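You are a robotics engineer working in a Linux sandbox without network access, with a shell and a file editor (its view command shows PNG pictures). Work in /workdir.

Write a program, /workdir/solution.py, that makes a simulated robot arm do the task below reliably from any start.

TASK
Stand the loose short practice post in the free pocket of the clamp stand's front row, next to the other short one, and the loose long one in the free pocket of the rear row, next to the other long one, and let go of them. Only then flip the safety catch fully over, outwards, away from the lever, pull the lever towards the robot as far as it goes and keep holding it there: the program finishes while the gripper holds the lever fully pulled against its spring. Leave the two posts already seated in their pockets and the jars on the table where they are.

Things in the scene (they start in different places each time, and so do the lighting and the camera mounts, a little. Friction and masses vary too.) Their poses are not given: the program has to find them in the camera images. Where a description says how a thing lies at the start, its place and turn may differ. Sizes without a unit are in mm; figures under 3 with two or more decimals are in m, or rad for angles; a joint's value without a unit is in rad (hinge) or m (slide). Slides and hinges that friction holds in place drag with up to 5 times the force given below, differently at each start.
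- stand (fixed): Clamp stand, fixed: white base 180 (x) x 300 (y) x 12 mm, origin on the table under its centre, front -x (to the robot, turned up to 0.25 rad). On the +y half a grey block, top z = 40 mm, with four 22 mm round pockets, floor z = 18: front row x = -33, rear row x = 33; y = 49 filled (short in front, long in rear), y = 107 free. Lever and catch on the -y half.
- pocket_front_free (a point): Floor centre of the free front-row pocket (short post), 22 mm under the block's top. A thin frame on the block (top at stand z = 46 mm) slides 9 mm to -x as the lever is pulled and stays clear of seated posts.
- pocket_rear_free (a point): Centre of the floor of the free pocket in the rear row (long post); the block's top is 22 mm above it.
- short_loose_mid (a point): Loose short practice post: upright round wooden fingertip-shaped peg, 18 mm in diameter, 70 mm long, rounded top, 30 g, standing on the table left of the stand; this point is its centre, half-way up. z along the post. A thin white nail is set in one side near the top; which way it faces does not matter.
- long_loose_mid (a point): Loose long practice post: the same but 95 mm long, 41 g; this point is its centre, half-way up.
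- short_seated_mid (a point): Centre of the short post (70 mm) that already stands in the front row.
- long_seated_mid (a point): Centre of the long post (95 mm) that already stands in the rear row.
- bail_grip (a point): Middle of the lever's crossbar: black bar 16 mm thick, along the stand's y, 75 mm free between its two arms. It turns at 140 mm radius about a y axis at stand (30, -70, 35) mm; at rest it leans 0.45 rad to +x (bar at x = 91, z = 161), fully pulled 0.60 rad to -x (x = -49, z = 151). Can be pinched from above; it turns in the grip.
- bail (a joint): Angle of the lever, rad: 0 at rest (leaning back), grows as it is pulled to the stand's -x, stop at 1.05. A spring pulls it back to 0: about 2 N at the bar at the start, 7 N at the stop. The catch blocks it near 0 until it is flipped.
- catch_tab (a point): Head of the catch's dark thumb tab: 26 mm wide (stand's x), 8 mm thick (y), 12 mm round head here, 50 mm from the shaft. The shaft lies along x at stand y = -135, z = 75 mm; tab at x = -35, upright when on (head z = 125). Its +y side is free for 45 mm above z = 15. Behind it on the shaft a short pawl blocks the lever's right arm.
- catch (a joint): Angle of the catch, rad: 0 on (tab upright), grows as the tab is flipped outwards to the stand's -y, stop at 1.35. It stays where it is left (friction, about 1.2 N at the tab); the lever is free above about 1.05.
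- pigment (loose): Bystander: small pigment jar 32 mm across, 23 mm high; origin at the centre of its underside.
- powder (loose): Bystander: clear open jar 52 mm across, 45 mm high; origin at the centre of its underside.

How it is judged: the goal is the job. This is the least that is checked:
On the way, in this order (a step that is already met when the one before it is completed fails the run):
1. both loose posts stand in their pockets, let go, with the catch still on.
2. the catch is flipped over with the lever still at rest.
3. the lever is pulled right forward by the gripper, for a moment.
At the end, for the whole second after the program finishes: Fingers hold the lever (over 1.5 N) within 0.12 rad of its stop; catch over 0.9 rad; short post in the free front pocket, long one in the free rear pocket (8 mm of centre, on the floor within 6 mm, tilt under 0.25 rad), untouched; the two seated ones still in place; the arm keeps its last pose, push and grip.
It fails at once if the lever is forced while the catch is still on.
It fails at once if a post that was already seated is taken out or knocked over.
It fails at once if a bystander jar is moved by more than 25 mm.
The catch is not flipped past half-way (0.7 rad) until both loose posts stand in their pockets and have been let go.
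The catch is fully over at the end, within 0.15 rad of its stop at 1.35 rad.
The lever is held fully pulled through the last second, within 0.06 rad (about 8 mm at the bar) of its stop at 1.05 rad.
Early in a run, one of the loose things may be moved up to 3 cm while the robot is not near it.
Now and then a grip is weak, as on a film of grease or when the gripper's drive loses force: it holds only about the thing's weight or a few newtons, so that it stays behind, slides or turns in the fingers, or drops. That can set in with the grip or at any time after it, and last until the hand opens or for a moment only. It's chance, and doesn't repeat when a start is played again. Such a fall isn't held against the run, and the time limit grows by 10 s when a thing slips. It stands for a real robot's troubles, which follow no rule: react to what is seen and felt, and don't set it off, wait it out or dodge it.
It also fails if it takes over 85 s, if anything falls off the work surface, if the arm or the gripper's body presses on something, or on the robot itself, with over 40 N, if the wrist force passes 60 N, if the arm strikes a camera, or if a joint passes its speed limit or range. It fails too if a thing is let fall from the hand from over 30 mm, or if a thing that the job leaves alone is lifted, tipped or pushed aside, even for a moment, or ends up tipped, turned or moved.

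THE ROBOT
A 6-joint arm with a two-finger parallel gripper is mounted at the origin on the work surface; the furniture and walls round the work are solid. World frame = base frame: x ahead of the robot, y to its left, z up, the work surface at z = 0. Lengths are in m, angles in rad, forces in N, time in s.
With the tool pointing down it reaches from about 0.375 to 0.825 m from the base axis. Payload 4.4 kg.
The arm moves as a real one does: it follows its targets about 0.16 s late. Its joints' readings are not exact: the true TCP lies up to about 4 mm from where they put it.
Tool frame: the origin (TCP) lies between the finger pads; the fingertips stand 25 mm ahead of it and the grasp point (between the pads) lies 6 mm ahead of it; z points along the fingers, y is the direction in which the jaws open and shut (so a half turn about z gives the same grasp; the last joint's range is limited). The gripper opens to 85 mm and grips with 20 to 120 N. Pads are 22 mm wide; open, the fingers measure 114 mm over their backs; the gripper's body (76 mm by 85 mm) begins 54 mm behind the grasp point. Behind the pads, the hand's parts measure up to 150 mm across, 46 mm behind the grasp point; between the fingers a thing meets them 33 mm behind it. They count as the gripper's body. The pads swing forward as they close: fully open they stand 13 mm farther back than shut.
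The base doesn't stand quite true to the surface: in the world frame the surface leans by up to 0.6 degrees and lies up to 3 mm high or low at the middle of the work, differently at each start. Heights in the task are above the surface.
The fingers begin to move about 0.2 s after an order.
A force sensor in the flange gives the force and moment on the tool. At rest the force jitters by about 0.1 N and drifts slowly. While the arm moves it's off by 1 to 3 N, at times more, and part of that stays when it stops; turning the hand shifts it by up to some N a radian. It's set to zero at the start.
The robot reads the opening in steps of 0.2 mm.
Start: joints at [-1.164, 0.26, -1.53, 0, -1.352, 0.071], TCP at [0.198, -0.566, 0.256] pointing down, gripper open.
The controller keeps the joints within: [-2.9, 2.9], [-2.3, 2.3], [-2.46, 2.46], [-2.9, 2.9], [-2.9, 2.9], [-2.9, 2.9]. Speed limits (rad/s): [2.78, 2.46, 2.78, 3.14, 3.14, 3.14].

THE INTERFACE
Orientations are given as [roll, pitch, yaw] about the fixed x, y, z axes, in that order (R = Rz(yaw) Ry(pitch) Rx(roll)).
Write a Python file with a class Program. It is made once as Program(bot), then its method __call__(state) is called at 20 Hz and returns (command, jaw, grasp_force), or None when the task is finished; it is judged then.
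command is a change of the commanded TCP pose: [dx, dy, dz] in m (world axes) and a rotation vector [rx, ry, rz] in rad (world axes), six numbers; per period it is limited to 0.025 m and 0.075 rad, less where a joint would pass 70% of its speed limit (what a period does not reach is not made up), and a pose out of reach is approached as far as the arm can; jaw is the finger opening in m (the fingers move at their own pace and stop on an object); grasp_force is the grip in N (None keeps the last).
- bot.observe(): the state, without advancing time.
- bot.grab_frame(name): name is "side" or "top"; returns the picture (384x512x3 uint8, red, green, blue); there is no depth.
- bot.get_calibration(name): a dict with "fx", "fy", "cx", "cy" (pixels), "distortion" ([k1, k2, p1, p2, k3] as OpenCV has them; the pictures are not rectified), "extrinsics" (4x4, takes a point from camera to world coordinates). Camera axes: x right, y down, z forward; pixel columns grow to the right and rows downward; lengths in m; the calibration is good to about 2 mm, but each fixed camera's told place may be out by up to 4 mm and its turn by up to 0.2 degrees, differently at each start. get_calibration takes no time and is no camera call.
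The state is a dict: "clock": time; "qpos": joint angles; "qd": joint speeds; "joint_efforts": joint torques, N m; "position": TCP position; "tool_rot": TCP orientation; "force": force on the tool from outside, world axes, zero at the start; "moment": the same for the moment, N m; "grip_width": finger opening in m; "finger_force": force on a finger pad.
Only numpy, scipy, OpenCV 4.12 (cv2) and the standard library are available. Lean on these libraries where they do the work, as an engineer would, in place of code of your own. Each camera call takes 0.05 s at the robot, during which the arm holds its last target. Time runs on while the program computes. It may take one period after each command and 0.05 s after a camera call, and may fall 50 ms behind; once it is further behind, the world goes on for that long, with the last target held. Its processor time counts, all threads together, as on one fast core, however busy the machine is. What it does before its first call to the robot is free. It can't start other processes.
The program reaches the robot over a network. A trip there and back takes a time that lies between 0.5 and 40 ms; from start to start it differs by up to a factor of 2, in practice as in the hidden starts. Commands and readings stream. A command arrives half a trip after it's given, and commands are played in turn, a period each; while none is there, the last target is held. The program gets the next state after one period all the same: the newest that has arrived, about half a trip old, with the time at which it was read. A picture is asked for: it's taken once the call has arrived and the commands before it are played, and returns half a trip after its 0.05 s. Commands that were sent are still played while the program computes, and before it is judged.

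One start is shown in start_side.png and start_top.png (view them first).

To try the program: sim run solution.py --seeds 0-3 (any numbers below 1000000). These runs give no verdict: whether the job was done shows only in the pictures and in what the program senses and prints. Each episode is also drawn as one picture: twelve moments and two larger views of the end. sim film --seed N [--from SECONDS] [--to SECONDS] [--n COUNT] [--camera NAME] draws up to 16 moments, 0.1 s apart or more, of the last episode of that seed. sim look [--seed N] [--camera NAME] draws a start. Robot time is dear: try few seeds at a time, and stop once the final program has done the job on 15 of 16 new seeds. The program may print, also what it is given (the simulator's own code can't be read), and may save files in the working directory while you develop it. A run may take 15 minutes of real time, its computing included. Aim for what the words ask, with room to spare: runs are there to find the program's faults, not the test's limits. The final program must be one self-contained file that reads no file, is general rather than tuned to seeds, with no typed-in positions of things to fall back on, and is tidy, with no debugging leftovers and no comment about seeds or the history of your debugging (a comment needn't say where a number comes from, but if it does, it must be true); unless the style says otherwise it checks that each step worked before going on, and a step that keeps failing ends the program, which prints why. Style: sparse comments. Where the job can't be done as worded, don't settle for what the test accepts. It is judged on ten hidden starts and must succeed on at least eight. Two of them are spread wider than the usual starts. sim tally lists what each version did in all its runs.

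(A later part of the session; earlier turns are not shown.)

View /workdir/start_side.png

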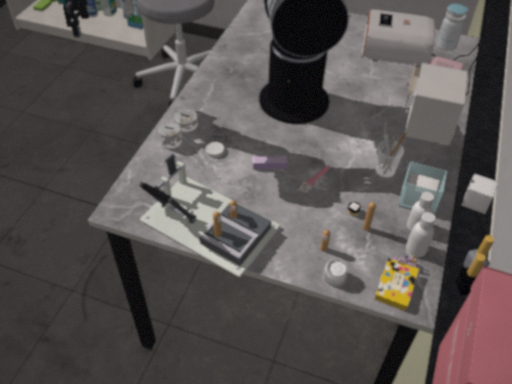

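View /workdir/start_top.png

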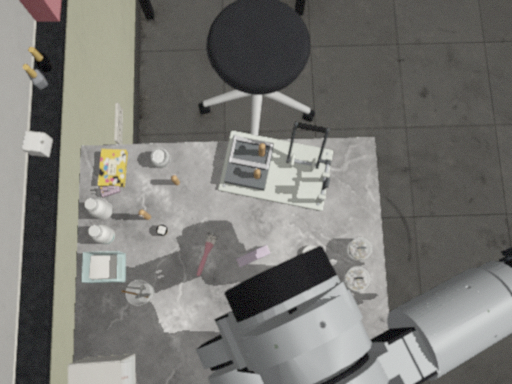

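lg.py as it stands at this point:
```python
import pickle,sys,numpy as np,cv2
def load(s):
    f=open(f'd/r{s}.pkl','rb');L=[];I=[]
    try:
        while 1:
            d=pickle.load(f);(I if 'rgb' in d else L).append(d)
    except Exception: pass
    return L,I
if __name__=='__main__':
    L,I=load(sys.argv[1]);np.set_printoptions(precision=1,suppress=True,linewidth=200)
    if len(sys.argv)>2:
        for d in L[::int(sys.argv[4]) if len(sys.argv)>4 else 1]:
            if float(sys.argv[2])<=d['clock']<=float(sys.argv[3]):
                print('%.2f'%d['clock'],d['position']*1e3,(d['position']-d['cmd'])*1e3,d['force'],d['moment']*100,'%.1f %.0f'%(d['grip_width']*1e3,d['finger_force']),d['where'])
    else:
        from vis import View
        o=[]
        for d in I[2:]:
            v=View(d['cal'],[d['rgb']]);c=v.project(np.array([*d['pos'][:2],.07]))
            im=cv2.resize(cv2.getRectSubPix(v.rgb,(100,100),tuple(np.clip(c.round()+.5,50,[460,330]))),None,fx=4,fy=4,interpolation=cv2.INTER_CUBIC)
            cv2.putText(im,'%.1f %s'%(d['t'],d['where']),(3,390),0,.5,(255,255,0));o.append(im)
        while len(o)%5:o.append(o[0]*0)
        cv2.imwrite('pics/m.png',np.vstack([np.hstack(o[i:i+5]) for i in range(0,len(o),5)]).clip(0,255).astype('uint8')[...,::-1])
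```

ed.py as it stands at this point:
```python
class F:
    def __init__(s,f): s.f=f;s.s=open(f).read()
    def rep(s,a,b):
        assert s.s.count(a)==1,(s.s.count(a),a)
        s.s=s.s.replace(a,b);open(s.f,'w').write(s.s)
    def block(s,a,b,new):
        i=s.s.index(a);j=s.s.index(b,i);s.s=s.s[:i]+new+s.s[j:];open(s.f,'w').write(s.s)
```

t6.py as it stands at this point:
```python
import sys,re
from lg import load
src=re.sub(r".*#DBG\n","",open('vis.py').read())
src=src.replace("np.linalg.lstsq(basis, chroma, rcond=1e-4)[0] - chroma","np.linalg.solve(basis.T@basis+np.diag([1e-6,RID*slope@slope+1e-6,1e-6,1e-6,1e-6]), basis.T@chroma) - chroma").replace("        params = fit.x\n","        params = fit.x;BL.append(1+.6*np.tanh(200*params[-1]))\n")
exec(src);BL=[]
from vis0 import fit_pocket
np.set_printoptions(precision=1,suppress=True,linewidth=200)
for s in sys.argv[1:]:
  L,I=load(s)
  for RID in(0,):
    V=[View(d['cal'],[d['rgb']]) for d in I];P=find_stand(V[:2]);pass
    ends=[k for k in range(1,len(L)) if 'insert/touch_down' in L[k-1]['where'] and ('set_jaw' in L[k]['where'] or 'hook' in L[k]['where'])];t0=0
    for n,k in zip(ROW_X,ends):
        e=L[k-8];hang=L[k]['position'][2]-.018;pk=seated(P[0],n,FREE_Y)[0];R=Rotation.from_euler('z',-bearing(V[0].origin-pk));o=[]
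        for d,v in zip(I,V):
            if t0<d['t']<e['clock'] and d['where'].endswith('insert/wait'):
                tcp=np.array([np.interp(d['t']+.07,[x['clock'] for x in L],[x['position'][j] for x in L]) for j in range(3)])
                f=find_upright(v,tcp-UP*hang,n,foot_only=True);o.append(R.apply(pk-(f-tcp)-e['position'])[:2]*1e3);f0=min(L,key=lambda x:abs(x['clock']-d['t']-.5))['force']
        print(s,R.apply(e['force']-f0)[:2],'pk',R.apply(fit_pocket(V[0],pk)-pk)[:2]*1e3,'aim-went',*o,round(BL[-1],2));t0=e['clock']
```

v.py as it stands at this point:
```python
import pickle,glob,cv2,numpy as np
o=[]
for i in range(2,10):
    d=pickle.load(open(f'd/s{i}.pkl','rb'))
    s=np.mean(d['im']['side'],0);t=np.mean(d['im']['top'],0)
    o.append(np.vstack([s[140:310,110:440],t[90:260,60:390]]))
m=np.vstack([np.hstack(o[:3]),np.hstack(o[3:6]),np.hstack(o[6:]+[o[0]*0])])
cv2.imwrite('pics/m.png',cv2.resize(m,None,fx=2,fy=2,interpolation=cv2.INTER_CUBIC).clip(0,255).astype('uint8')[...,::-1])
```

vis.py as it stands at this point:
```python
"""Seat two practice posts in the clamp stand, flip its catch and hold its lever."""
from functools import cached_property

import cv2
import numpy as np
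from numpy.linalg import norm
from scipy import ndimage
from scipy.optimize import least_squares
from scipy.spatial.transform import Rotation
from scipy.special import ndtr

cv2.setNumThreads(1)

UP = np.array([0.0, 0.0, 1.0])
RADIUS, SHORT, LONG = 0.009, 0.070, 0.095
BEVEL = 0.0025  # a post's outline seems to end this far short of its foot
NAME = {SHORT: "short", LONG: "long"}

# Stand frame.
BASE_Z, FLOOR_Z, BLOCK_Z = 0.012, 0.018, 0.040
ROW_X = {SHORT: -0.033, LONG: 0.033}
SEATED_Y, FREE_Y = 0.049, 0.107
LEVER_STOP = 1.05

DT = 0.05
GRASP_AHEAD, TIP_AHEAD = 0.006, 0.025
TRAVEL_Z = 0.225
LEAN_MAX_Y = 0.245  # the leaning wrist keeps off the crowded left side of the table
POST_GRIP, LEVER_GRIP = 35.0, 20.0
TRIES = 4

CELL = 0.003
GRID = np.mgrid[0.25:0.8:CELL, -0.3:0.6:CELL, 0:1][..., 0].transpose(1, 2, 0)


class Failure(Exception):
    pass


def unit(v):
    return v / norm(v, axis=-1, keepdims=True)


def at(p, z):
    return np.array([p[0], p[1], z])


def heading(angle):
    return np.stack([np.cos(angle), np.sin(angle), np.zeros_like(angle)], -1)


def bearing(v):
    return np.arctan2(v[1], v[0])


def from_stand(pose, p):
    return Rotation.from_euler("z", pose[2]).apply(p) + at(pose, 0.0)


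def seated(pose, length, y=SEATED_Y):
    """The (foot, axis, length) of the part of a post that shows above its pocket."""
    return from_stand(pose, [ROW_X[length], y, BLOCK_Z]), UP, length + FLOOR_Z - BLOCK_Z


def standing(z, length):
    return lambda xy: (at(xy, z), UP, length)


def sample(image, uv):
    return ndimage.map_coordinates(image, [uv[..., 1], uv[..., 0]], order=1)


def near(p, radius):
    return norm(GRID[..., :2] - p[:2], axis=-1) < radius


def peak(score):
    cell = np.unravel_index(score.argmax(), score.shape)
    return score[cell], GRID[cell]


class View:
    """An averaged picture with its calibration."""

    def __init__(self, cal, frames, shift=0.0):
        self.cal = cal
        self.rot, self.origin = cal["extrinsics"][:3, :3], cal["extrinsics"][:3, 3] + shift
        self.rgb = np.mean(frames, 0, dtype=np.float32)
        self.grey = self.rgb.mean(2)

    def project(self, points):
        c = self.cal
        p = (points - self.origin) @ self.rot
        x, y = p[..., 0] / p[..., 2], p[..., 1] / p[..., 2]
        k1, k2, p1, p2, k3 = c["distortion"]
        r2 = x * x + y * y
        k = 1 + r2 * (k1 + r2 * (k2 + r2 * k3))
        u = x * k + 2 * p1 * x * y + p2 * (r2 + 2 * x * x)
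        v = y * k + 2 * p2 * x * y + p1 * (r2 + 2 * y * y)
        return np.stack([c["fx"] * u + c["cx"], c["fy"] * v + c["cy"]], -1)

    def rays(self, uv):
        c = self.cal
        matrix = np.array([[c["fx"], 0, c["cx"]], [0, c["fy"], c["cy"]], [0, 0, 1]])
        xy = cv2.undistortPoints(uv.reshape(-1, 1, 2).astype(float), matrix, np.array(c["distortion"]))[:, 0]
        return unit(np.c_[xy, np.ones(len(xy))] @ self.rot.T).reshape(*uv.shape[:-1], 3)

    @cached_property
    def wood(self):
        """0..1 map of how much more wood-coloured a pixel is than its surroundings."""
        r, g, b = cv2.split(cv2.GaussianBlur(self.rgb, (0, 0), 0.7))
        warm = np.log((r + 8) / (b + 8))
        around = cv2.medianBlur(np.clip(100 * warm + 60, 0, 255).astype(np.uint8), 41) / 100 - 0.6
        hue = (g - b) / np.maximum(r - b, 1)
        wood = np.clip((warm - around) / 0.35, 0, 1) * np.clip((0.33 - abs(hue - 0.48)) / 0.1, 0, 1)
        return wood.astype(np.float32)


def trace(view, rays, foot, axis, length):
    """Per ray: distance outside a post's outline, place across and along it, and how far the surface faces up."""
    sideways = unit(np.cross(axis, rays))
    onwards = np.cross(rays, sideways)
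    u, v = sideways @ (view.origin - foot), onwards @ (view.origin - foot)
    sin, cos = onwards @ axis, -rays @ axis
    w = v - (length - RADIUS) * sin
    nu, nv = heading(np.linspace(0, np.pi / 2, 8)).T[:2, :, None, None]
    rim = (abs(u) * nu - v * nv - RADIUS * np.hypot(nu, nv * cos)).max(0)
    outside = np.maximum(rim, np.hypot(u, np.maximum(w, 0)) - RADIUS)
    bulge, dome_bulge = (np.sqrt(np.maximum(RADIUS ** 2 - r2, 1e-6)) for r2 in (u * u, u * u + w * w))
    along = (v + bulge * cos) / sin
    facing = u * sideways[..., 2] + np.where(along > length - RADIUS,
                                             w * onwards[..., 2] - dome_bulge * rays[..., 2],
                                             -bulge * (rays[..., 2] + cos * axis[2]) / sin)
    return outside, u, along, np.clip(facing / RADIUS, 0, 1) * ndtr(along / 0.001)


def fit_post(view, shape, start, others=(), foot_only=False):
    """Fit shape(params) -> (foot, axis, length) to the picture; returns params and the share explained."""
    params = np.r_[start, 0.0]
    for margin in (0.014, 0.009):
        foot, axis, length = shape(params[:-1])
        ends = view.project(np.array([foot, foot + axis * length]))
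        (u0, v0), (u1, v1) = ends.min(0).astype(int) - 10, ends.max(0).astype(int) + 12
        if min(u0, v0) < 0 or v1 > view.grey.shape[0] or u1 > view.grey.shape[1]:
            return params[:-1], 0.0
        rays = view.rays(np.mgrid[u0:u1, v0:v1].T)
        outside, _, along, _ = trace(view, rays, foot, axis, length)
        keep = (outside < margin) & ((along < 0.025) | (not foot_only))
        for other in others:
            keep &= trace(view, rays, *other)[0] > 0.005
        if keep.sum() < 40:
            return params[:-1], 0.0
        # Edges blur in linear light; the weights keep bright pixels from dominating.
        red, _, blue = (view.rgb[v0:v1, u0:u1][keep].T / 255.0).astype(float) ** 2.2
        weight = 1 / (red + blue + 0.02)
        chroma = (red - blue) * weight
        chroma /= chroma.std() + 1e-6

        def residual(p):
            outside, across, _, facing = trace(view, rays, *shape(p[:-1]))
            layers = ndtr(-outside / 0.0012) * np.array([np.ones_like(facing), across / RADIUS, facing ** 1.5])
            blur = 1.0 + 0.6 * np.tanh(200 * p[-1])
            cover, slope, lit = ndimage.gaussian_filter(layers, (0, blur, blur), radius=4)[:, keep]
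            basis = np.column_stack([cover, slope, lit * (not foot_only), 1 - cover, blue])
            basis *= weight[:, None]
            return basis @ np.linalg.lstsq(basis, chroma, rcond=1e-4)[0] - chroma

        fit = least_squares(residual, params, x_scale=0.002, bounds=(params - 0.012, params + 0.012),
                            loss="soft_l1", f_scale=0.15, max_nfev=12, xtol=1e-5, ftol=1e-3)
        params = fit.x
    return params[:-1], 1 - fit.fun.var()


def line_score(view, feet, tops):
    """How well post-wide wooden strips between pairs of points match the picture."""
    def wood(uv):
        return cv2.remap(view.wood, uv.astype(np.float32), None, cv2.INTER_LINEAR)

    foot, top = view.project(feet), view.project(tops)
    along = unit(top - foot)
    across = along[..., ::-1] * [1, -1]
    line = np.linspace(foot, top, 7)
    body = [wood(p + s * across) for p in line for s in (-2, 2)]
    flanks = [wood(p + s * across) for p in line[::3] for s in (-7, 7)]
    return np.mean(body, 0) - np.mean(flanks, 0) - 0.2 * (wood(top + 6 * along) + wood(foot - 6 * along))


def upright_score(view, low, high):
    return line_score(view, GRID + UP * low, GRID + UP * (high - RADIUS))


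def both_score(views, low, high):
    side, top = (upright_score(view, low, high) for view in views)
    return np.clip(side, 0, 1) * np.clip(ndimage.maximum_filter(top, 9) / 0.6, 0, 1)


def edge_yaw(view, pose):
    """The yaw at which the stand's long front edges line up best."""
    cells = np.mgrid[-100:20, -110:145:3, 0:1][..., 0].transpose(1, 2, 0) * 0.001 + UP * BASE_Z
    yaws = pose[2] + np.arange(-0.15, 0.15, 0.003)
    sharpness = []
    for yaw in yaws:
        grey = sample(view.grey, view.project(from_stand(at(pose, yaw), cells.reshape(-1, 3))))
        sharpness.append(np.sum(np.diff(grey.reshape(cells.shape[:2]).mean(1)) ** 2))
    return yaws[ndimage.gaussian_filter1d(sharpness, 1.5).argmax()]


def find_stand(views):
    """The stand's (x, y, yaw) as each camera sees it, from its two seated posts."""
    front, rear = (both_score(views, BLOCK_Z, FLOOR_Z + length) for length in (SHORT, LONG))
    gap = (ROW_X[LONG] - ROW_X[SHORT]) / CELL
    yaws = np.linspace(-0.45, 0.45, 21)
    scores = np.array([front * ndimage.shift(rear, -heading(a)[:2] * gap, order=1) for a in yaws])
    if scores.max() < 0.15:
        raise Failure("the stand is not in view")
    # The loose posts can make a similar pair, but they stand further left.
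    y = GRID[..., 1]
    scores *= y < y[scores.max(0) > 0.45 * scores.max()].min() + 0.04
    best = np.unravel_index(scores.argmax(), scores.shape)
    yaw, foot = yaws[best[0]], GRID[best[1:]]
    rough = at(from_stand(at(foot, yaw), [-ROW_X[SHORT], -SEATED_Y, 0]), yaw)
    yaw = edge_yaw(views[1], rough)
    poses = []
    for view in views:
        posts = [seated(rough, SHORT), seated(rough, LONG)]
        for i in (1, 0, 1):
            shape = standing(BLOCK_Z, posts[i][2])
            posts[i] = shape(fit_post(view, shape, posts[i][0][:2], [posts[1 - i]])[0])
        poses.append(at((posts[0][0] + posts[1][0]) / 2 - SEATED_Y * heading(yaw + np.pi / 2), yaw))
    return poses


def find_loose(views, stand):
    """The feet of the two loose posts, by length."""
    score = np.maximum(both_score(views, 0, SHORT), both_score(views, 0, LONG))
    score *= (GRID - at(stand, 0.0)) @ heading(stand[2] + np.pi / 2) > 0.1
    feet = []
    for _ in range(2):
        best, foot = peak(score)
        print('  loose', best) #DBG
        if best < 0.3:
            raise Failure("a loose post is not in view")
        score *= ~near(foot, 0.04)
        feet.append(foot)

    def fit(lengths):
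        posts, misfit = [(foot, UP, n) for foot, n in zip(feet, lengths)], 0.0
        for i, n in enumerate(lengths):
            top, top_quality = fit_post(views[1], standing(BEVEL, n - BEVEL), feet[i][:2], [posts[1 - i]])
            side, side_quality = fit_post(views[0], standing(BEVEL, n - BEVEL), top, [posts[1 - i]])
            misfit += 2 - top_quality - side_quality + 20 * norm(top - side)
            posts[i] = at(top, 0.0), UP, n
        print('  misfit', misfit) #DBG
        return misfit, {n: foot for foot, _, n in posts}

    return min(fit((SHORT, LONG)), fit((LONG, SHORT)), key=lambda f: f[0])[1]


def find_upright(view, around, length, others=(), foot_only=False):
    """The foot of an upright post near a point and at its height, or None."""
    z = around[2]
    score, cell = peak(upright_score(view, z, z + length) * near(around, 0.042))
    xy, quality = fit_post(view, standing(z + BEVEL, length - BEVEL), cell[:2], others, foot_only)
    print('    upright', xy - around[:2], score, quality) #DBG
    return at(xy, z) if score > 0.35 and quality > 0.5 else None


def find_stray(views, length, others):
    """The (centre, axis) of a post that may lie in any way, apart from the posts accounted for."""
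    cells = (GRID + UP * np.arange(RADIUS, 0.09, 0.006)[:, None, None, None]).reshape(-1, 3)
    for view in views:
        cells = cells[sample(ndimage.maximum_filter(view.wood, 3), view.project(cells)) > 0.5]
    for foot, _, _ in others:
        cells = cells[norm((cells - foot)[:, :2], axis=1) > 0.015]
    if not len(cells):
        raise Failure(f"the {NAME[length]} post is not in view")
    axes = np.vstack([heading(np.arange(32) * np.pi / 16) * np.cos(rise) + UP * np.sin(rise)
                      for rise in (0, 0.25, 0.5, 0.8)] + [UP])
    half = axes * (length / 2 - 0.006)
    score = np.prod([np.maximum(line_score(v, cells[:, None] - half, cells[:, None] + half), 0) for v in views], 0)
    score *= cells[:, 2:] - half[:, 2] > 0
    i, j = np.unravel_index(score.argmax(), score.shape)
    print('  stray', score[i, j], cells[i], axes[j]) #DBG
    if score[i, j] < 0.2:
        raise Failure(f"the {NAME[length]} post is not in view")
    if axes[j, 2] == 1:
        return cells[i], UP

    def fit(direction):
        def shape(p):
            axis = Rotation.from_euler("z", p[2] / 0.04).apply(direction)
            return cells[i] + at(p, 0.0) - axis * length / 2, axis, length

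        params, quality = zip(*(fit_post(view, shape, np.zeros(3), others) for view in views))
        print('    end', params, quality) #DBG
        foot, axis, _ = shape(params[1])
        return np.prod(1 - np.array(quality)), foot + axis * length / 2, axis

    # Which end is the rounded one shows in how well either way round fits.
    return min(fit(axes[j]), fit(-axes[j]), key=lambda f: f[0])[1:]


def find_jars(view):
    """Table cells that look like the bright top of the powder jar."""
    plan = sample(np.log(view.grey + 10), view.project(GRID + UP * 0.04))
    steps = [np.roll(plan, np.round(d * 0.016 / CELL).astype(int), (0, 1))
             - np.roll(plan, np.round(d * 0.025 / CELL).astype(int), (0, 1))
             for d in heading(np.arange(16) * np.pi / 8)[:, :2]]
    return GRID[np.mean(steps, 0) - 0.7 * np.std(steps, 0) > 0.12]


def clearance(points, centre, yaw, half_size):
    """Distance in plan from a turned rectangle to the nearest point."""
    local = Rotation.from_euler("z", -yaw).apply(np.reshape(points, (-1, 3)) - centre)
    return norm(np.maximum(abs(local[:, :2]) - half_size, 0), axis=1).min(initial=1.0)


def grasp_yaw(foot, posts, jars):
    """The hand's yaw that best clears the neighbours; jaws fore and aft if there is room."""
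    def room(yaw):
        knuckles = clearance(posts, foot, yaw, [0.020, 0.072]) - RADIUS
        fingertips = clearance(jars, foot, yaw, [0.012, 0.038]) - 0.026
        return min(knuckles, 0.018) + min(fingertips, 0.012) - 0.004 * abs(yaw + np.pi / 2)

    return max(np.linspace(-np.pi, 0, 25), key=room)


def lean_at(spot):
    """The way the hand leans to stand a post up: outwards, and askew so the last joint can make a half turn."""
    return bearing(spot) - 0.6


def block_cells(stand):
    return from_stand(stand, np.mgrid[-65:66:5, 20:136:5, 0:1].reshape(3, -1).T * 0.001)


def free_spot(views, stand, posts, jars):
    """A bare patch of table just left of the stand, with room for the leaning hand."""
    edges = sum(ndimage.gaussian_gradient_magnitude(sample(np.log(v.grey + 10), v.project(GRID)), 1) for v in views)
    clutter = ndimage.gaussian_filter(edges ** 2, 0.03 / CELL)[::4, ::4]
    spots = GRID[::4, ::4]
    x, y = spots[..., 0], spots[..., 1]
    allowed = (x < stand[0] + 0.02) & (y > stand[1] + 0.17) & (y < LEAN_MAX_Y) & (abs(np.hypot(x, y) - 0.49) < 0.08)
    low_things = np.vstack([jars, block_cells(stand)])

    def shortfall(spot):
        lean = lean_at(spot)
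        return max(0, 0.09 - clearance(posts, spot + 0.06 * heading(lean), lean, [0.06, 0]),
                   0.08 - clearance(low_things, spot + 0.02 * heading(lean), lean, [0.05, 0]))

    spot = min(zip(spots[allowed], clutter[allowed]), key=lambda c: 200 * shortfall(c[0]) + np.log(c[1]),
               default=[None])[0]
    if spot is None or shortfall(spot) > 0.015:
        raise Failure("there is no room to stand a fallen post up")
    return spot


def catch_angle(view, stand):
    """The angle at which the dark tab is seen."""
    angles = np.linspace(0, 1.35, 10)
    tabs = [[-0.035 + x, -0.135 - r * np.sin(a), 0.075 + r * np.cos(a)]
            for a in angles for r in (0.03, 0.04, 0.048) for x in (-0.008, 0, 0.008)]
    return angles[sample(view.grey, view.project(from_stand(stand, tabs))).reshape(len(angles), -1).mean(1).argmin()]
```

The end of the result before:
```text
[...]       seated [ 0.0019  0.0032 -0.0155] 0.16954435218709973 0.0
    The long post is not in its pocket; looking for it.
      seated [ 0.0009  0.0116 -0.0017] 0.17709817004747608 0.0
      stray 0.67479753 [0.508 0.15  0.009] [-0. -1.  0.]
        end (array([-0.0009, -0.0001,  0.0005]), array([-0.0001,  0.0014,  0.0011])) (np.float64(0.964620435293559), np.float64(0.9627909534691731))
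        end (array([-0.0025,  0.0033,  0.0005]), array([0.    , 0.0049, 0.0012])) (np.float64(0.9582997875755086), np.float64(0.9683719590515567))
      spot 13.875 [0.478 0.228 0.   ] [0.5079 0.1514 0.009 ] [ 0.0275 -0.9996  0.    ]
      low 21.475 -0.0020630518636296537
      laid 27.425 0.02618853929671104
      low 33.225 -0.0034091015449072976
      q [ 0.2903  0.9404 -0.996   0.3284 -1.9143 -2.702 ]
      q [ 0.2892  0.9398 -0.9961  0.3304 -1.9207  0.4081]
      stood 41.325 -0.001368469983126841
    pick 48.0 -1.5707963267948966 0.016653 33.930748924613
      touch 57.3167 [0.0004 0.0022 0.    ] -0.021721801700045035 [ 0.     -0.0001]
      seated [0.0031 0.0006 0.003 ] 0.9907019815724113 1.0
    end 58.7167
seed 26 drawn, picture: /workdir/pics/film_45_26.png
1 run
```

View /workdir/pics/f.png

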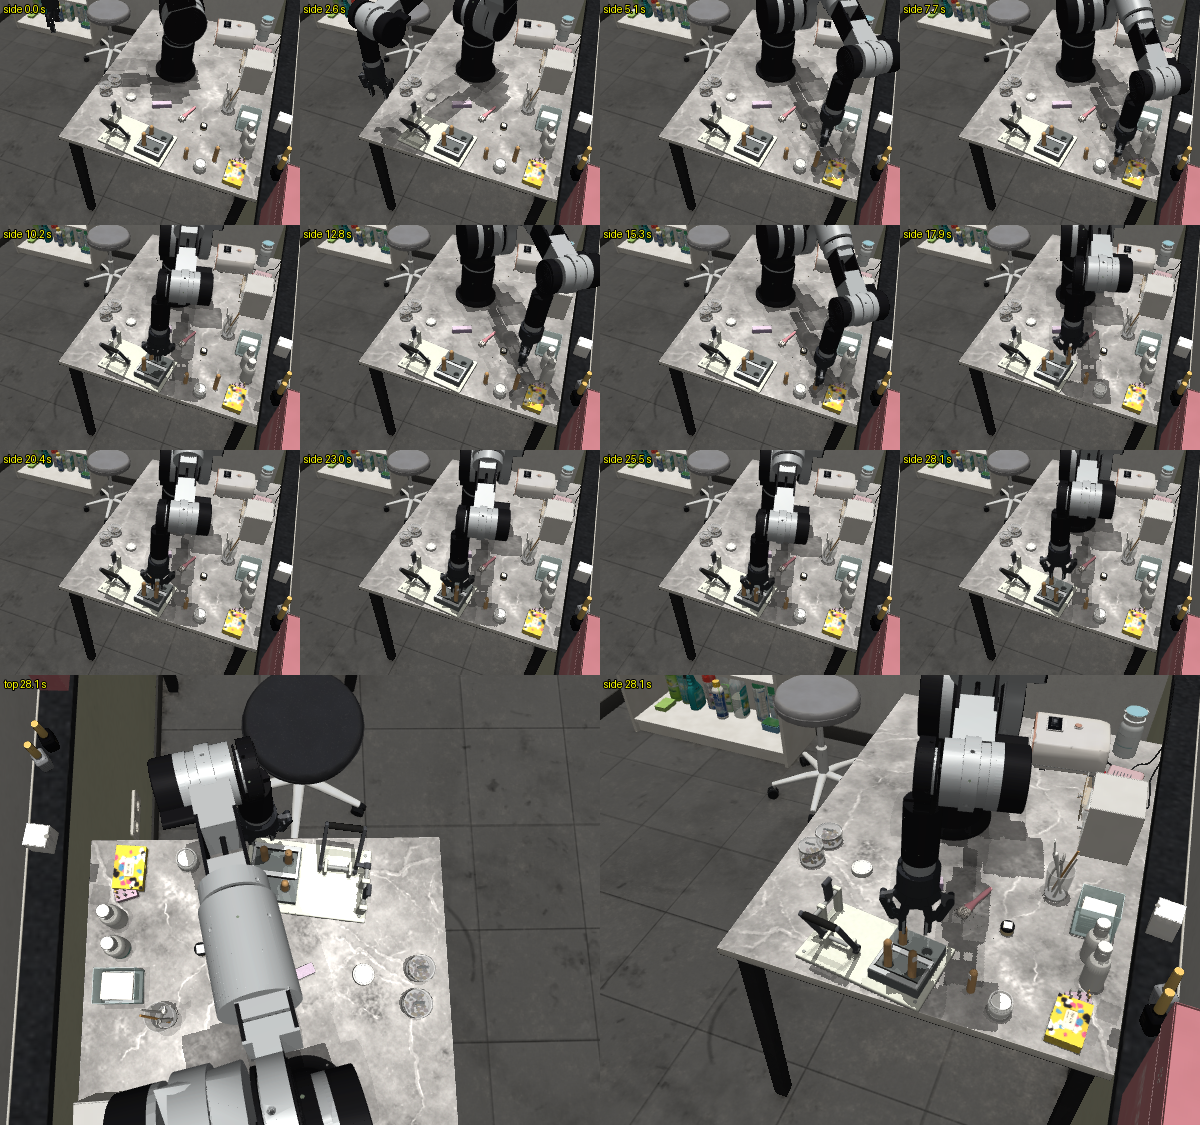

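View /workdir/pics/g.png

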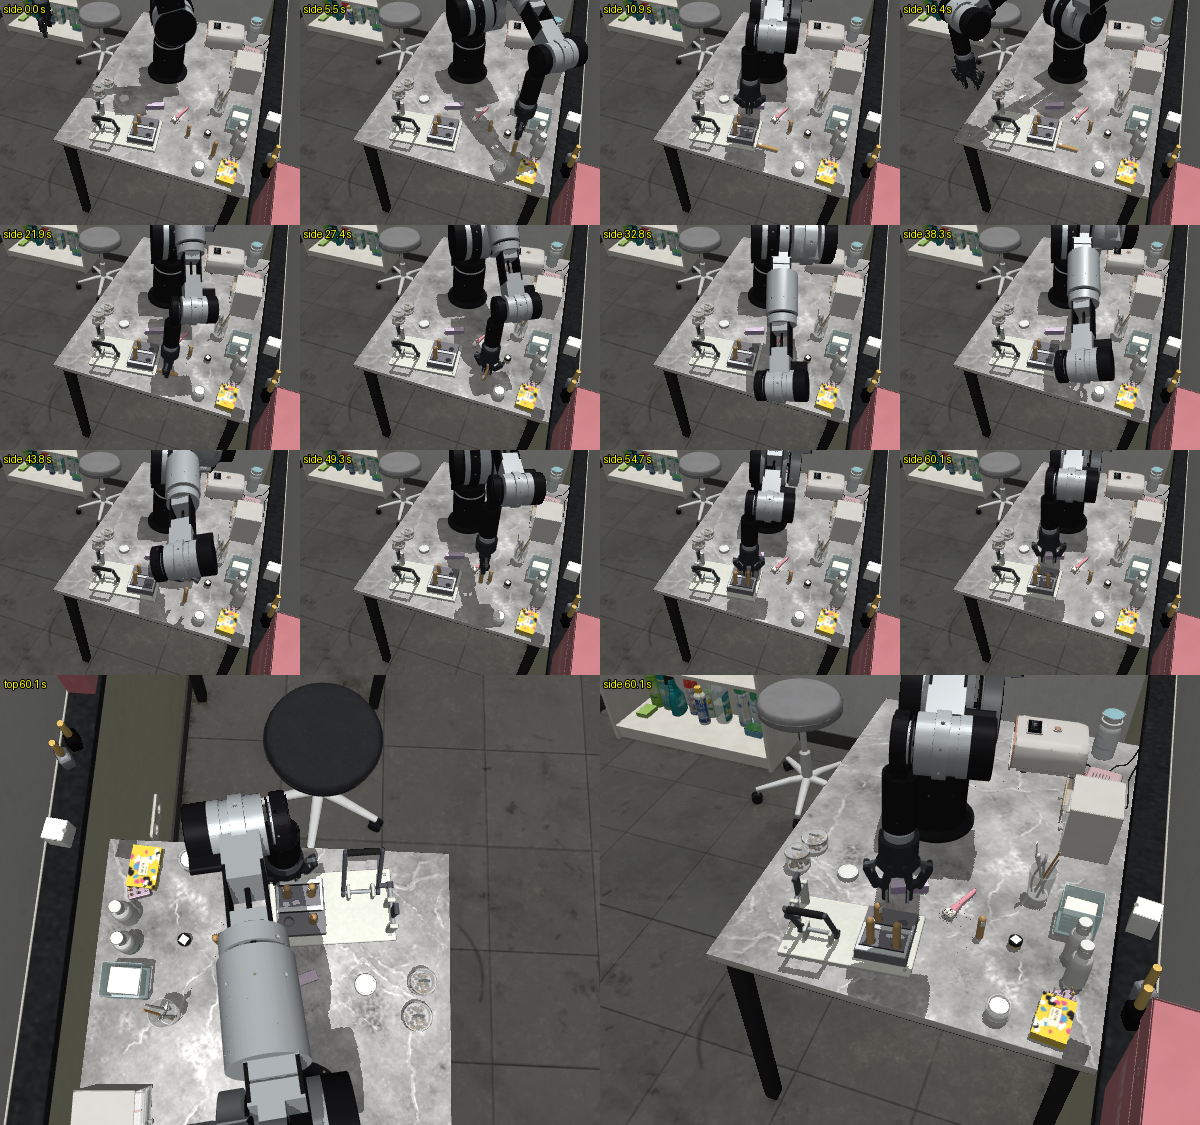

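```bash
cd /workdir; cp d/r26.pkl d/r926.pkl; cp d/r8.pkl d/r908.pkl; cat > t9.py <<'E'
from vis import *
from lg import load
np.set_printoptions(precision=2,suppress=True,linewidth=200)
o=[]
for s,n in((908,SHORT),(926,LONG)):
    L,I=load(s);V=[View(d['cal'],[d['rgb']]) for d in I];P=find_stand(V[:2]);S=np.mean(P,0)
    k=[i for i,d in enumerate(I) if d['name']=='top'][1];W=V[k-1:k+1]
    for v,p in zip(W,P): v.origin=v.origin+at(S-p,0)
    c,a=find_stray(W,n,[seated(S,SHORT),seated(S,LONG)])
    g=c+np.arange(.06,-.06,-.0003)[:,None,None]*a+np.arange(-.025,.025,.0003)[None,:,None]*np.cross(a,UP)
    for v in W:
        im=cv2.remap(v.rgb,v.project(g).astype('f'),None,cv2.INTER_CUBIC);o.append(im)
        l=(im/255)**2.2;r=(l[...,0]-l[...,2])/(l[...,0]+l[...,2]);o.append(np.repeat(r[...,None]*300,3,2))
    v=V[-1];g=seated(P[0],LONG,FREE_Y)[0]+np.arange(.1,-.02,-.0003)[:400,None,None]*UP+np.arange(-.08,.02,.0003)[None,:,None]*heading(1.9)
    o.append(cv2.remap(v.rgb,v.project(g).astype('f'),None,cv2.INTER_CUBIC))
cv2.imwrite('pics/m.png',np.hstack([x[:400] for x in o]).clip(0,255).astype('uint8')[...,::-1])
E
python3 t9.py
```

View /workdir/pics/m.png

```text
  stray 0.7601672 [0.48 0.16 0.01] [ 0.38 -0.92  0.  ]
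    end (array([ 0., -0., -0.]), array([ 0., -0., -0.])) (np.float64(0.9803384040255542), np.float64(0.9892295994316642))
    end (array([ 0., -0., -0.]), array([-0., -0., -0.])) (np.float64(0.9775520251696743), np.float64(0.966976619030575))
  stray 0.67479753 [0.51 0.15 0.01] [-0. -1.  0.]
    end (array([-0., -0.,  0.]), array([-0.,  0.,  0.])) (np.float64(0.964620435293559), np.float64(0.9627909534691731))
    end (array([-0.,  0.,  0.]), array([0., 0., 0.])) (np.float64(0.9582997875755086), np.float64(0.9683719590515567))
```

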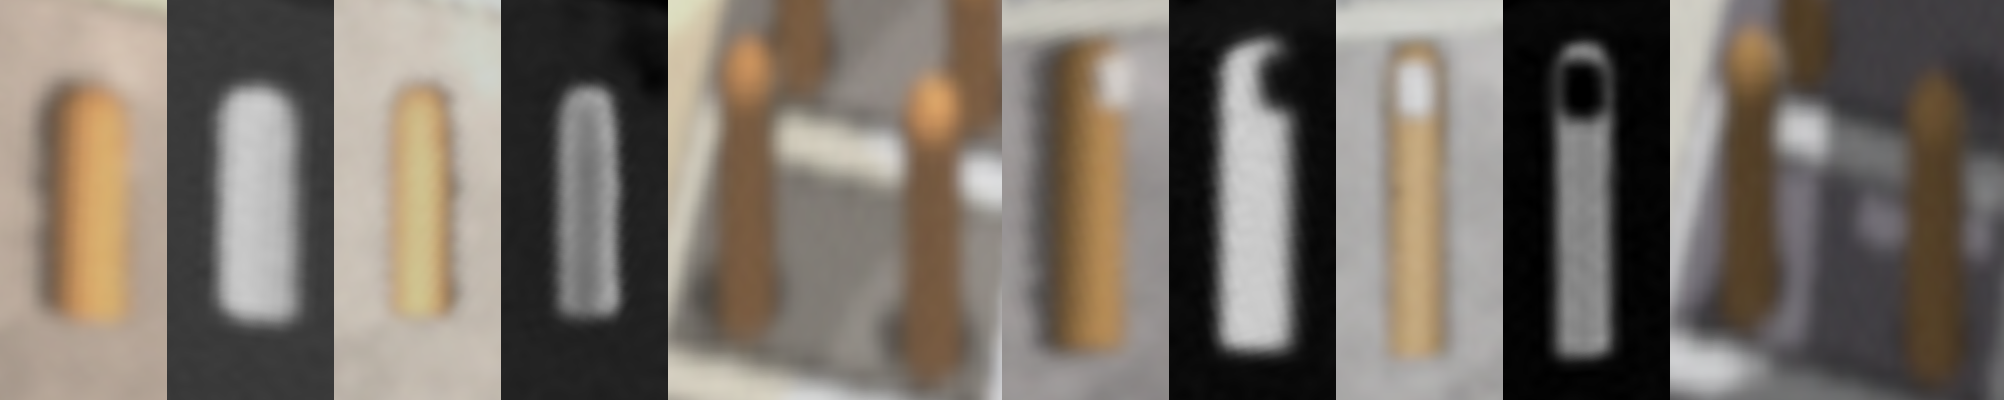

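```bash
cd /workdir; python3 - <<'E'
from ed import F
v=F('vis.py')
v.rep("start, others=(), foot_only=False):","start, others=(), foot_only=False, nail=False):")
v.block("            outside, across, _, facing","            return basis @",'''            outside, across, along, facing = trace(view, rays, *shape(p[:-1]))
            shades = [np.ones_like(facing), across / RADIUS]
            if not foot_only:
                shades.append(facing ** 1.5)
            if nail:
                band = ndtr((0.008 - abs(along - length + 0.015)) / 0.001)
                shades += [band * (across / RADIUS) ** k for k in range(3)]
            blur = 1.0 + 0.6 * np.tanh(200 * p[-1])
            layers = ndimage.gaussian_filter(ndtr(-outside / 0.0012) * shades, (0, blur, blur), radius=4)[:, keep]
            basis = (np.vstack([layers, 1 - layers[0], blue]) * weight).T
''')
v.rep("np.zeros(3), others) for","np.zeros(3), others, nail=True) for")
E
python3 t9.py; python3 t6.py 9 20
cat vis.py mot.py | grep -v '#DBG' > solution.py; python3 -m pyflakes solution.py; awk 'length>120' solution.py; sed -n '/^def down/,$p' solution.py
```

```text
  stray 0.7601672 [0.48 0.16 0.01] [ 0.38 -0.92  0.  ]
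    end (array([ 0., -0., -0.]), array([ 0., -0., -0.])) (np.float64(0.9809435315835602), np.float64(0.9896681008006689))
    end (array([ 0., -0., -0.]), array([-0., -0.,  0.])) (np.float64(0.978038160117635), np.float64(0.9691075366360132))
  stray 0.67479753 [0.51 0.15 0.01] [-0. -1.  0.]
    end (array([-0., -0.,  0.]), array([0., 0., 0.])) (np.float64(0.993627556616421), np.float64(0.9966974959616601))
    end (array([-0.,  0.,  0.]), array([0., 0., 0.])) (np.float64(0.9616677495965009), np.float64(0.974634851038302))
solution.py:643:17: local variable 'z' is assigned to but never used
def down(yaw):
    return Rotation.from_euler("xyz", [np.pi, 0.0, yaw])


def progress(cruise):
    """Share of the way after each period, for a move that takes `cruise` seconds at full speed."""
    ramp = min(0.45, np.sqrt(0.45 * cruise)) + DT
    t = np.arange(DT / 2, max(cruise, ramp) + ramp, DT)
    speed = np.sin(np.minimum(np.minimum(t, t[::-1]) / ramp, 1) * np.pi / 2) ** 2
    return np.cumsum(speed) / speed.sum()


def in_turn(*legs):
    """Progress of several legs per period, each starting just before the one before it ends."""
    starts = np.cumsum([0] + [len(a) - min(6, len(a) // 2, len(b) // 2) for a, b in zip(legs, legs[1:])])
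    periods = np.arange(starts[-1] + len(legs[-1]))
    return zip(*(np.interp(periods - start, np.arange(len(leg)), leg, left=0) for start, leg in zip(starts, legs)))


class Program:
    def __init__(self, bot):
        self.bot = bot
        self.state = bot.observe()
        self.pos = np.array(self.state["position"])
        self.rot = Rotation.from_euler("xyz", self.state["tool_rot"])
        self.home = self.pos, self.rot
        self.jaw, self.grip = 0.085, POST_GRIP
        self.shift = {"side": 0.0, "top": 0.0}
        self.steps = self.job()

    def __call__(self, state):
        self.state = state
        try:
            return next(self.steps, None)
        except Failure as why:
            print("Stopped:", why)
            return None

    # Motion: each generator yields one command per period.

    def step(self, pos=None, rot=None):
        pos = self.pos if pos is None else pos
        rot = self.rot if rot is None else rot
        command = np.r_[pos - self.pos, (rot * self.rot.inv()).as_rotvec()]
        self.pos, self.rot = pos, rot
        return command, self.jaw, self.grip

    def wait(self, seconds):
        """Hold still; returns the mean force meanwhile."""
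        forces = []
        for _ in range(round(seconds / DT)):
            yield self.step()
            forces.append(self.state["force"])
        return np.mean(forces, 0)

    def move(self, pos, rot=None, speed=0.3, over=None):
        """Smooth move that swings round the base; with `over`, it goes up to that height, across and down."""
        start, goal = (np.array([norm(p[:2]), bearing(p), p[2]]) for p in (self.pos, pos))
        lift, drop = (0, 0) if over is None else (over - start[2], goal[2] - over)
        across = goal - start - UP * (lift + drop)
        first, swing = self.rot, UP * across[1]
        turn = (Rotation.from_rotvec(-swing) * (first if rot is None else rot) * first.inv()).as_rotvec()
        way = norm(across * [1, max(start[0], goal[0]), 1]) / (speed if over is None else 0.44)
        tilt = norm(np.cross(turn, first.apply(UP)))
        middle = progress(max(way, norm(turn + swing) / 1.4, norm(turn) / 1.9, tilt / 0.9))
        shares = (zip(middle, middle, middle) if over is None
                  else in_turn(progress(abs(lift) / 0.3), middle, progress(abs(drop) / speed)))
        for lifted, share, dropped in shares:
            radius, azimuth, z = start + share * across + UP * (lifted * lift + dropped * drop)
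            yield self.step(at(radius * heading(azimuth), z),
                            Rotation.from_rotvec(share * swing) * Rotation.from_rotvec(share * turn) * first)

    def travel(self, pos, yaw, speed=0.3, over=TRAVEL_Z):
        """Go over the work to a place, with the hand pointing down at this yaw or half a turn from it."""
        joint = bearing(pos) - yaw + np.pi * np.arange(-3, 4)
        joint = min(joint[abs(joint) < 2.5], key=lambda q: abs(q - self.state["qpos"][5]))
        yield from self.move(pos, down(bearing(pos) - joint), speed, over)

    def rise(self, z=TRAVEL_Z):
        yield from self.move(at(self.pos, max(z, self.pos[2])), speed=0.25)

    def settle(self):
        yield from self.wait(0.15)
        for _ in range(30):
            if norm(self.state["position"] - self.pos) < 0.002:
                return
            yield self.step()
        if norm(self.state["position"] - self.pos) > 0.008:
            raise Failure("the arm does not reach its target")

    def set_jaw(self, width):
        self.jaw = width
        yield from self.wait(0.35)
        for _ in range(20):
            before = self.state["grip_width"]
            yield from self.wait(0.1)
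            if abs(self.state["grip_width"] - before) < 0.0005:
                return

    def touch_down(self, slow_below, lowest, xy=None, limit=4.0, rest=None, creep=0.007):
        """Lower the hand towards xy, giving way sideways; returns the height at which it is stopped, or None."""
        if rest is None:
            for _ in range(10):
                if self.state["position"][2] < self.pos[2] + 0.002:
                    break
                yield self.step()
            rest = yield from self.wait(0.2)
        xy = self.pos if xy is None else xy
        carrying, give, drag = self.holding(), np.zeros(3), 0.0
        while self.pos[2] > lowest and self.holding() == carrying:
            lagging = self.state["position"][2] - self.pos[2] > 0.007
            speed = creep if lagging else np.clip(3.5 * (self.pos[2] - slow_below), creep, 0.03)
            yield self.step(self.pos + at(np.clip(0.4 * (xy + give - self.pos), -0.002, 0.002), -speed * DT))
            force, z = self.state["force"] - rest, self.state["position"][2]
            push = force[2]
            if carrying and z < slow_below:
                # Its bevel steers a post into the pocket, unless the side force grows too large.
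                give = np.clip(give + 7e-5 * (force - np.clip(force, -0.8, 0.8)), -0.004, 0.004)
                side = norm(force[:2])
                push = push - side if side < 12 else side
                # A light, steady push from below is the post sliding up in a weak grip.
                drag += 0.15 * (push - drag)
            if push > limit or drag > 1.0:
                yield self.step(at(self.pos, z + 0.001))
                return z
        return None

    # Sensing.

    def look(self, name, count=2):
        frames = [self.bot.grab_frame(name) for _ in range(count)]
        return View(self.bot.get_calibration(name), frames, self.shift[name])

    def holding(self):
        return self.jaw == 0 and 0.011 < self.state["grip_width"] < 0.022

    def other_posts(self, length):
        other = SHORT if length == LONG else LONG
        shape = (self.loose[other], UP, other) if other in self.loose else seated(self.stand, other, FREE_Y)
        return [shape, seated(self.stand, SHORT), seated(self.stand, LONG)]

    def other_feet(self, length):
        return [foot for foot, _, _ in self.other_posts(length)]

    def is_seated(self, view, length):
        foot, _, height = seated(self.stand, length, FREE_Y)
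        fit, quality = fit_post(view, lambda p: (at(p, BLOCK_Z), UP, p[2]), at(foot, height), self.other_posts(length))
        wood = sample(view.wood, view.project(np.linspace(foot, foot + UP * (height - RADIUS), 8))).mean()
        return wood > 0.4 and quality > 0.5 and norm(fit[:2] - foot[:2]) < 0.01 and abs(fit[2] - height) < 0.015

    def survey(self):
        views = [self.look(name, 3) for name in self.shift]
        poses = find_stand(views)
        self.stand = np.mean(poses, 0)
        # Shift both cameras so that they agree on where the stand is.
        for name, view, pose in zip(self.shift, views, poses):
            self.shift[name] = at(self.stand - pose, 0.0)
            view.origin += self.shift[name]
        self.side_camera, self.jars = views[0].origin, find_jars(views[0])
        self.loose = find_loose(views, self.stand)

    # The job.

    def job(self):
        self.survey()
        for length in (SHORT, LONG):
            yield from self.seat(length)
            del self.loose[length]
        self.grip = LEVER_GRIP
        yield from self.retry(self.flip_catch, "the catch does not flip fully over")
        yield from self.retry(self.pull_lever, "the lever cannot be held at its stop")

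    def retry(self, action, why):
        for _ in range(TRIES):
            if (yield from action()):
                return
        raise Failure(why)

    def seat(self, length):
        for _ in range(TRIES):
            hang = yield from self.pick(length)
            if hang is not None:
                yield from self.insert(length, hang)
            yield from self.rise(length + 0.11)
            view = self.look("side")
            if self.is_seated(view, length):
                return
            print(f"The {NAME[length]} post is not in its pocket; looking for it.")
            if find_upright(view, self.loose[length], length, self.other_posts(length)) is not None:
                continue
            yield from self.move(*self.home, over=self.home[0][2])
            views = [self.look(name) for name in self.shift]
            if self.is_seated(views[0], length):
                return
            centre, axis = find_stray(views, length, self.other_posts(length))
            if axis[2] == 1:
                on_stand = clearance(centre, at(self.stand, 0.0), self.stand[2], [0.09, 0.15]) == 0
                levels = np.array([BASE_Z, BLOCK_Z] if on_stand else [0.0])
                self.loose[length] = at(centre, levels[abs(centre[2] - length / 2 - levels).argmin()])
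            else:
                yield from self.stand_up(length, centre, axis, views)
        raise Failure(f"the {NAME[length]} post cannot be seated")

    def pick(self, length):
        """Grasp an upright post; returns how far its foot hangs below the TCP, or None."""
        self.jaw = 0.05
        yaw = grasp_yaw(self.loose[length], self.other_feet(length), self.jars)
        yield from self.travel(at(self.loose[length], 0.2), yaw)
        for looks in range(TRIES):
            view, before = self.look("side", 1), dict(self.loose)
            for n in before:
                seen = find_upright(view, before[n], n, self.other_posts(n))
                if seen is not None:
                    self.loose[n] = seen
                elif n == length:
                    return None
            foot = self.loose[length]
            if looks and all(norm(self.loose[n] - before[n]) < 0.005 for n in before):
                break
            yaw = grasp_yaw(foot, self.other_feet(length), np.vstack([self.jars, find_jars(view)]))
            yield from self.travel(foot + UP * (length + 0.07), yaw, over=self.pos[2])
        yield from self.move(foot + UP * (length - 0.008), speed=0.13)
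        yield from self.settle()
        yield from self.set_jaw(0.0)
        if not self.holding():
            yield from self.set_jaw(0.05)
            return None
        return self.state["position"][2] - foot[2]

    def insert(self, length, hang):
        """Stand the held post in its pocket and let go; returns early if it is lost on the way."""
        pocket = seated(self.stand, length, FREE_Y)[0]
        # Facing the side camera, the fingers leave the post in its view.
        sight = self.side_camera - pocket
        facing = bearing(sight)
        yield from self.travel(pocket + UP * (hang + 0.032), facing, 0.12, over=hang + 0.125)
        for nudge in [(0, 0), (0, 0), (-2.5, 0), (2.5, 0), (0, 2.5), (0, -2.5), (-5, 0), (5, 0)]:
            yield from self.wait(0.3)
            if not self.holding():
                return
            view = self.look("side")
            tcp = (self.state["position"] + self.bot.observe()["position"]) / 2
            foot = find_upright(view, tcp - UP * hang, length, foot_only=True)
            offset = np.zeros(3) if foot is None else at(foot - tcp, 0.0)
            aim = pocket - offset + from_stand([0, 0, facing], at(nudge, 0) / 1000)
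            # A post that has slid down in the grip looks nearer to the camera, and touches sooner.
            slid = max(offset @ heading(facing), 0) * sight[2] / norm(sight[:2])
            rim = BLOCK_Z + hang
            z = yield from self.touch_down(rim + 0.004 + slid, rim - 0.03, aim)
            if z is None or z < rim - 0.012:
                break
            hang = z - BLOCK_Z
            yield from self.move(at(self.pos, z + 0.014))
        else:
            raise Failure(f"the {NAME[length]} post does not go into its pocket")
        yield from self.set_jaw(0.034)

    def stand_up(self, length, centre, axis, views):
        """Lay a fallen post on a free spot, take it again with the hand at 45 degrees and twist it upright."""
        posts = self.other_feet(length)
        self.jars = find_jars(views[0])
        spot = free_spot(views, self.stand, posts, self.jars)
        if not (yield from self.lay_out(centre, axis, posts, spot)):
            return
        out = heading(lean_at(spot))
        leaning = Rotation.from_rotvec(np.cross(UP, out) * np.pi / 4) * self.rot
        fingers = leaning.apply(UP)
        hold = length - 0.024
        tcp = spot + out * (hold - length / 2) + UP * RADIUS - fingers * (TIP_AHEAD - 0.002)
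        yield from self.move(self.pos + UP * 0.025)
        yield from self.move(tcp + UP * 0.025, leaning)
        if (yield from self.grasp_low(tcp[2])):
            yield from self.move(tcp + UP * (hold + 0.025), speed=0.25)
            quarter = Rotation.from_rotvec(-np.sign(self.state["qpos"][5]) * np.pi / 2 * UP)
            for share in progress(np.pi / 1.35):
                yield self.step(rot=leaning * quarter ** (2 * share))
            upright_z = tcp[2] - RADIUS + hold
            if self.holding():
                z = yield from self.touch_down(upright_z + 0.01, upright_z - 0.015)
            self.loose[length] = spot + out * (hold - length / 2)
        yield from self.set_jaw(0.055)
        yield from self.move(self.pos - 0.03 * fingers + UP * 0.06, speed=0.2)

    def lay_out(self, centre, axis, posts, spot):
        """Move a fallen post to the spot, head outwards; returns whether it got there."""
        yaw = bearing(axis)

        def room(along):
            place, fingers = centre + along * axis, [0.011, 0.032]
            gaps = [0.01, clearance(posts, place, yaw, [0.014, 0.06]) - RADIUS]
            if place[2] < BLOCK_Z:
                gaps += [clearance(block_cells(self.stand), place, yaw, fingers) - 0.001,
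                         clearance(self.jars, place, yaw, fingers) - 0.022]
            return min(gaps)

        along = max((0, -0.01, 0.01, -0.02, 0.02), key=room)
        if room(along) < 0:
            raise Failure("there is no room for the fingers round a fallen post")
        tcp = centre + along * axis + UP * (TIP_AHEAD - RADIUS)
        # Of the two equal grasps, take the one from which the last joint can reach the final yaw.
        joint = (bearing(tcp) - yaw + 2.5) % np.pi - 2.5
        hand = bearing(tcp) - joint
        self.jaw = 0.042
        yield from self.move(tcp + UP * 0.022, down(hand), 0.25, over=TRAVEL_Z)
        if not (yield from self.grasp_low(tcp[2])):
            yield from self.set_jaw(0.042)
            return False
        lean = lean_at(spot)
        lying_z = self.state["position"][2] - centre[2] + RADIUS
        first_touch = lying_z + 0.005 + 0.06 * abs(axis[2])
        yield from self.move(at(spot + along * heading(lean), first_touch + 0.012), down(hand + lean - yaw),
                             0.25, over=first_touch + 0.12)
        if not self.holding():
            return False
        z = yield from self.touch_down(first_touch, lying_z - 0.012)
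        yield from self.set_jaw(0.05)
        return z is not None

    def grasp_low(self, z):
        """Feel for the surface under a lying post, back off a little and close."""
        surface = yield from self.touch_down(z + 0.004, z - 0.012, creep=0.005)
        if surface is not None:
            yield self.step(at(self.pos, surface + 0.008))
            for _ in range(30):
                yield self.step()
                if self.state["position"][2] > surface + 0.0003:
                    break
            yield self.step(at(self.pos, surface + 0.004))
            yield from self.wait(0.15)
        yield from self.set_jaw(0.0)
        return self.holding()

    def flip_catch(self):
        def tcp(angle):
            """Puts the edge of the shut fingertips on the tab's face."""
            reach, sin, cos = 0.040 + 0.005 * angle, np.sin(angle), np.cos(angle)
            return from_stand(self.stand, [-0.035, -0.126 - reach * sin + 0.004 * cos,
                                           0.075 + reach * cos + 0.004 * sin + TIP_AHEAD])

        self.jaw = 0.0
        start = tcp(0.0) + 0.018 * heading(self.stand[2] + np.pi / 2)
        yield from self.travel(start, self.stand[2], 0.2)
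        yield from self.wait(0.15)
        rest = yield from self.wait(0.15)
        yield from self.move(tcp(0.0), speed=0.06)
        for angle in np.linspace(0, 1.15, 32):
            yield self.step(tcp(angle))
            if norm(self.state["force"] - rest) > 22:
                break
        over = tcp(1.35)[2]
        z = yield from self.touch_down(TRAVEL_Z, over - 0.014, limit=13.0, rest=rest)
        yield from self.rise(0.2)
        angle = catch_angle(self.look("side"), self.stand)
        return z is not None and z < over + 0.012 and angle > 1.0

    def pull_lever(self):
        def tcp(angle, stretch=0.0):
            lean, reach = 0.45 - angle, 0.140 + stretch
            return from_stand(self.stand, [0.030 + reach * np.sin(lean), -0.070,
                                           0.035 + reach * np.cos(lean) + GRASP_AHEAD])

        def swing(by):
            """Move along the arc, giving way along the lever; returns the force against the pull."""
            nonlocal angle, stretch
            radial = (self.state["force"] - rest) @ (tcp(angle, 1) - tcp(angle))
            stretch = np.clip(stretch + np.clip(1e-5 * radial, -3e-4, 3e-4), -0.012, 0.012)
            angle += by
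            yield self.step(tcp(angle, stretch))
            return (self.state["force"] - rest) @ unit(tcp(angle) - tcp(angle + 0.01))

        # Closing a little ahead of the bar draws it off its rest instead of pressing it there.
        angle, stretch = 0.085, -0.003
        self.jaw = 0.066
        yield from self.travel(tcp(angle, stretch), self.stand[2] + np.pi / 2, 0.12)
        yield from self.settle()
        rest = yield from self.wait(0.15)
        yield from self.set_jaw(0.0)
        pulls = [0.0]
        while angle < LEVER_STOP - 0.11 and self.holding() and pulls[-1] < 15 + 12 * angle:
            pulls.append((yield from swing(min(0.002 * len(pulls), 0.02))))
        free_pull = np.median(pulls[-10:])
        firm = 0
        while LEVER_STOP - 0.11 <= angle < LEVER_STOP + 0.18 and self.holding():
            pull = yield from swing(0.0 if firm else 0.003)
            firm = firm + 1 if pull > free_pull + (4 if firm else 7) else 0
            if firm > 12:
                return True
        print("The lever is not held at its stop; taking it again.")
        while angle > 0.1 and self.state["grip_width"] > 0.011:
            yield from swing(-0.02)
        yield from self.set_jaw(0.066)
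        yield from self.rise()
        return False
Traceback (most recent call last):
  File "/workdir/t6.py", line 11, in <module>
    V=[View(d['cal'],[d['rgb']]) for d in I];P=find_stand(V[:2]);pass
                                               ~~~~~~~~~~^^^^^^^
  File "<string>", line 232, in find_stand
  File "<string>", line 172, in fit_post
  File "<string>", line 170, in residual
NameError: name 'slope' is not defined. Did you mean: 'shape'?
```

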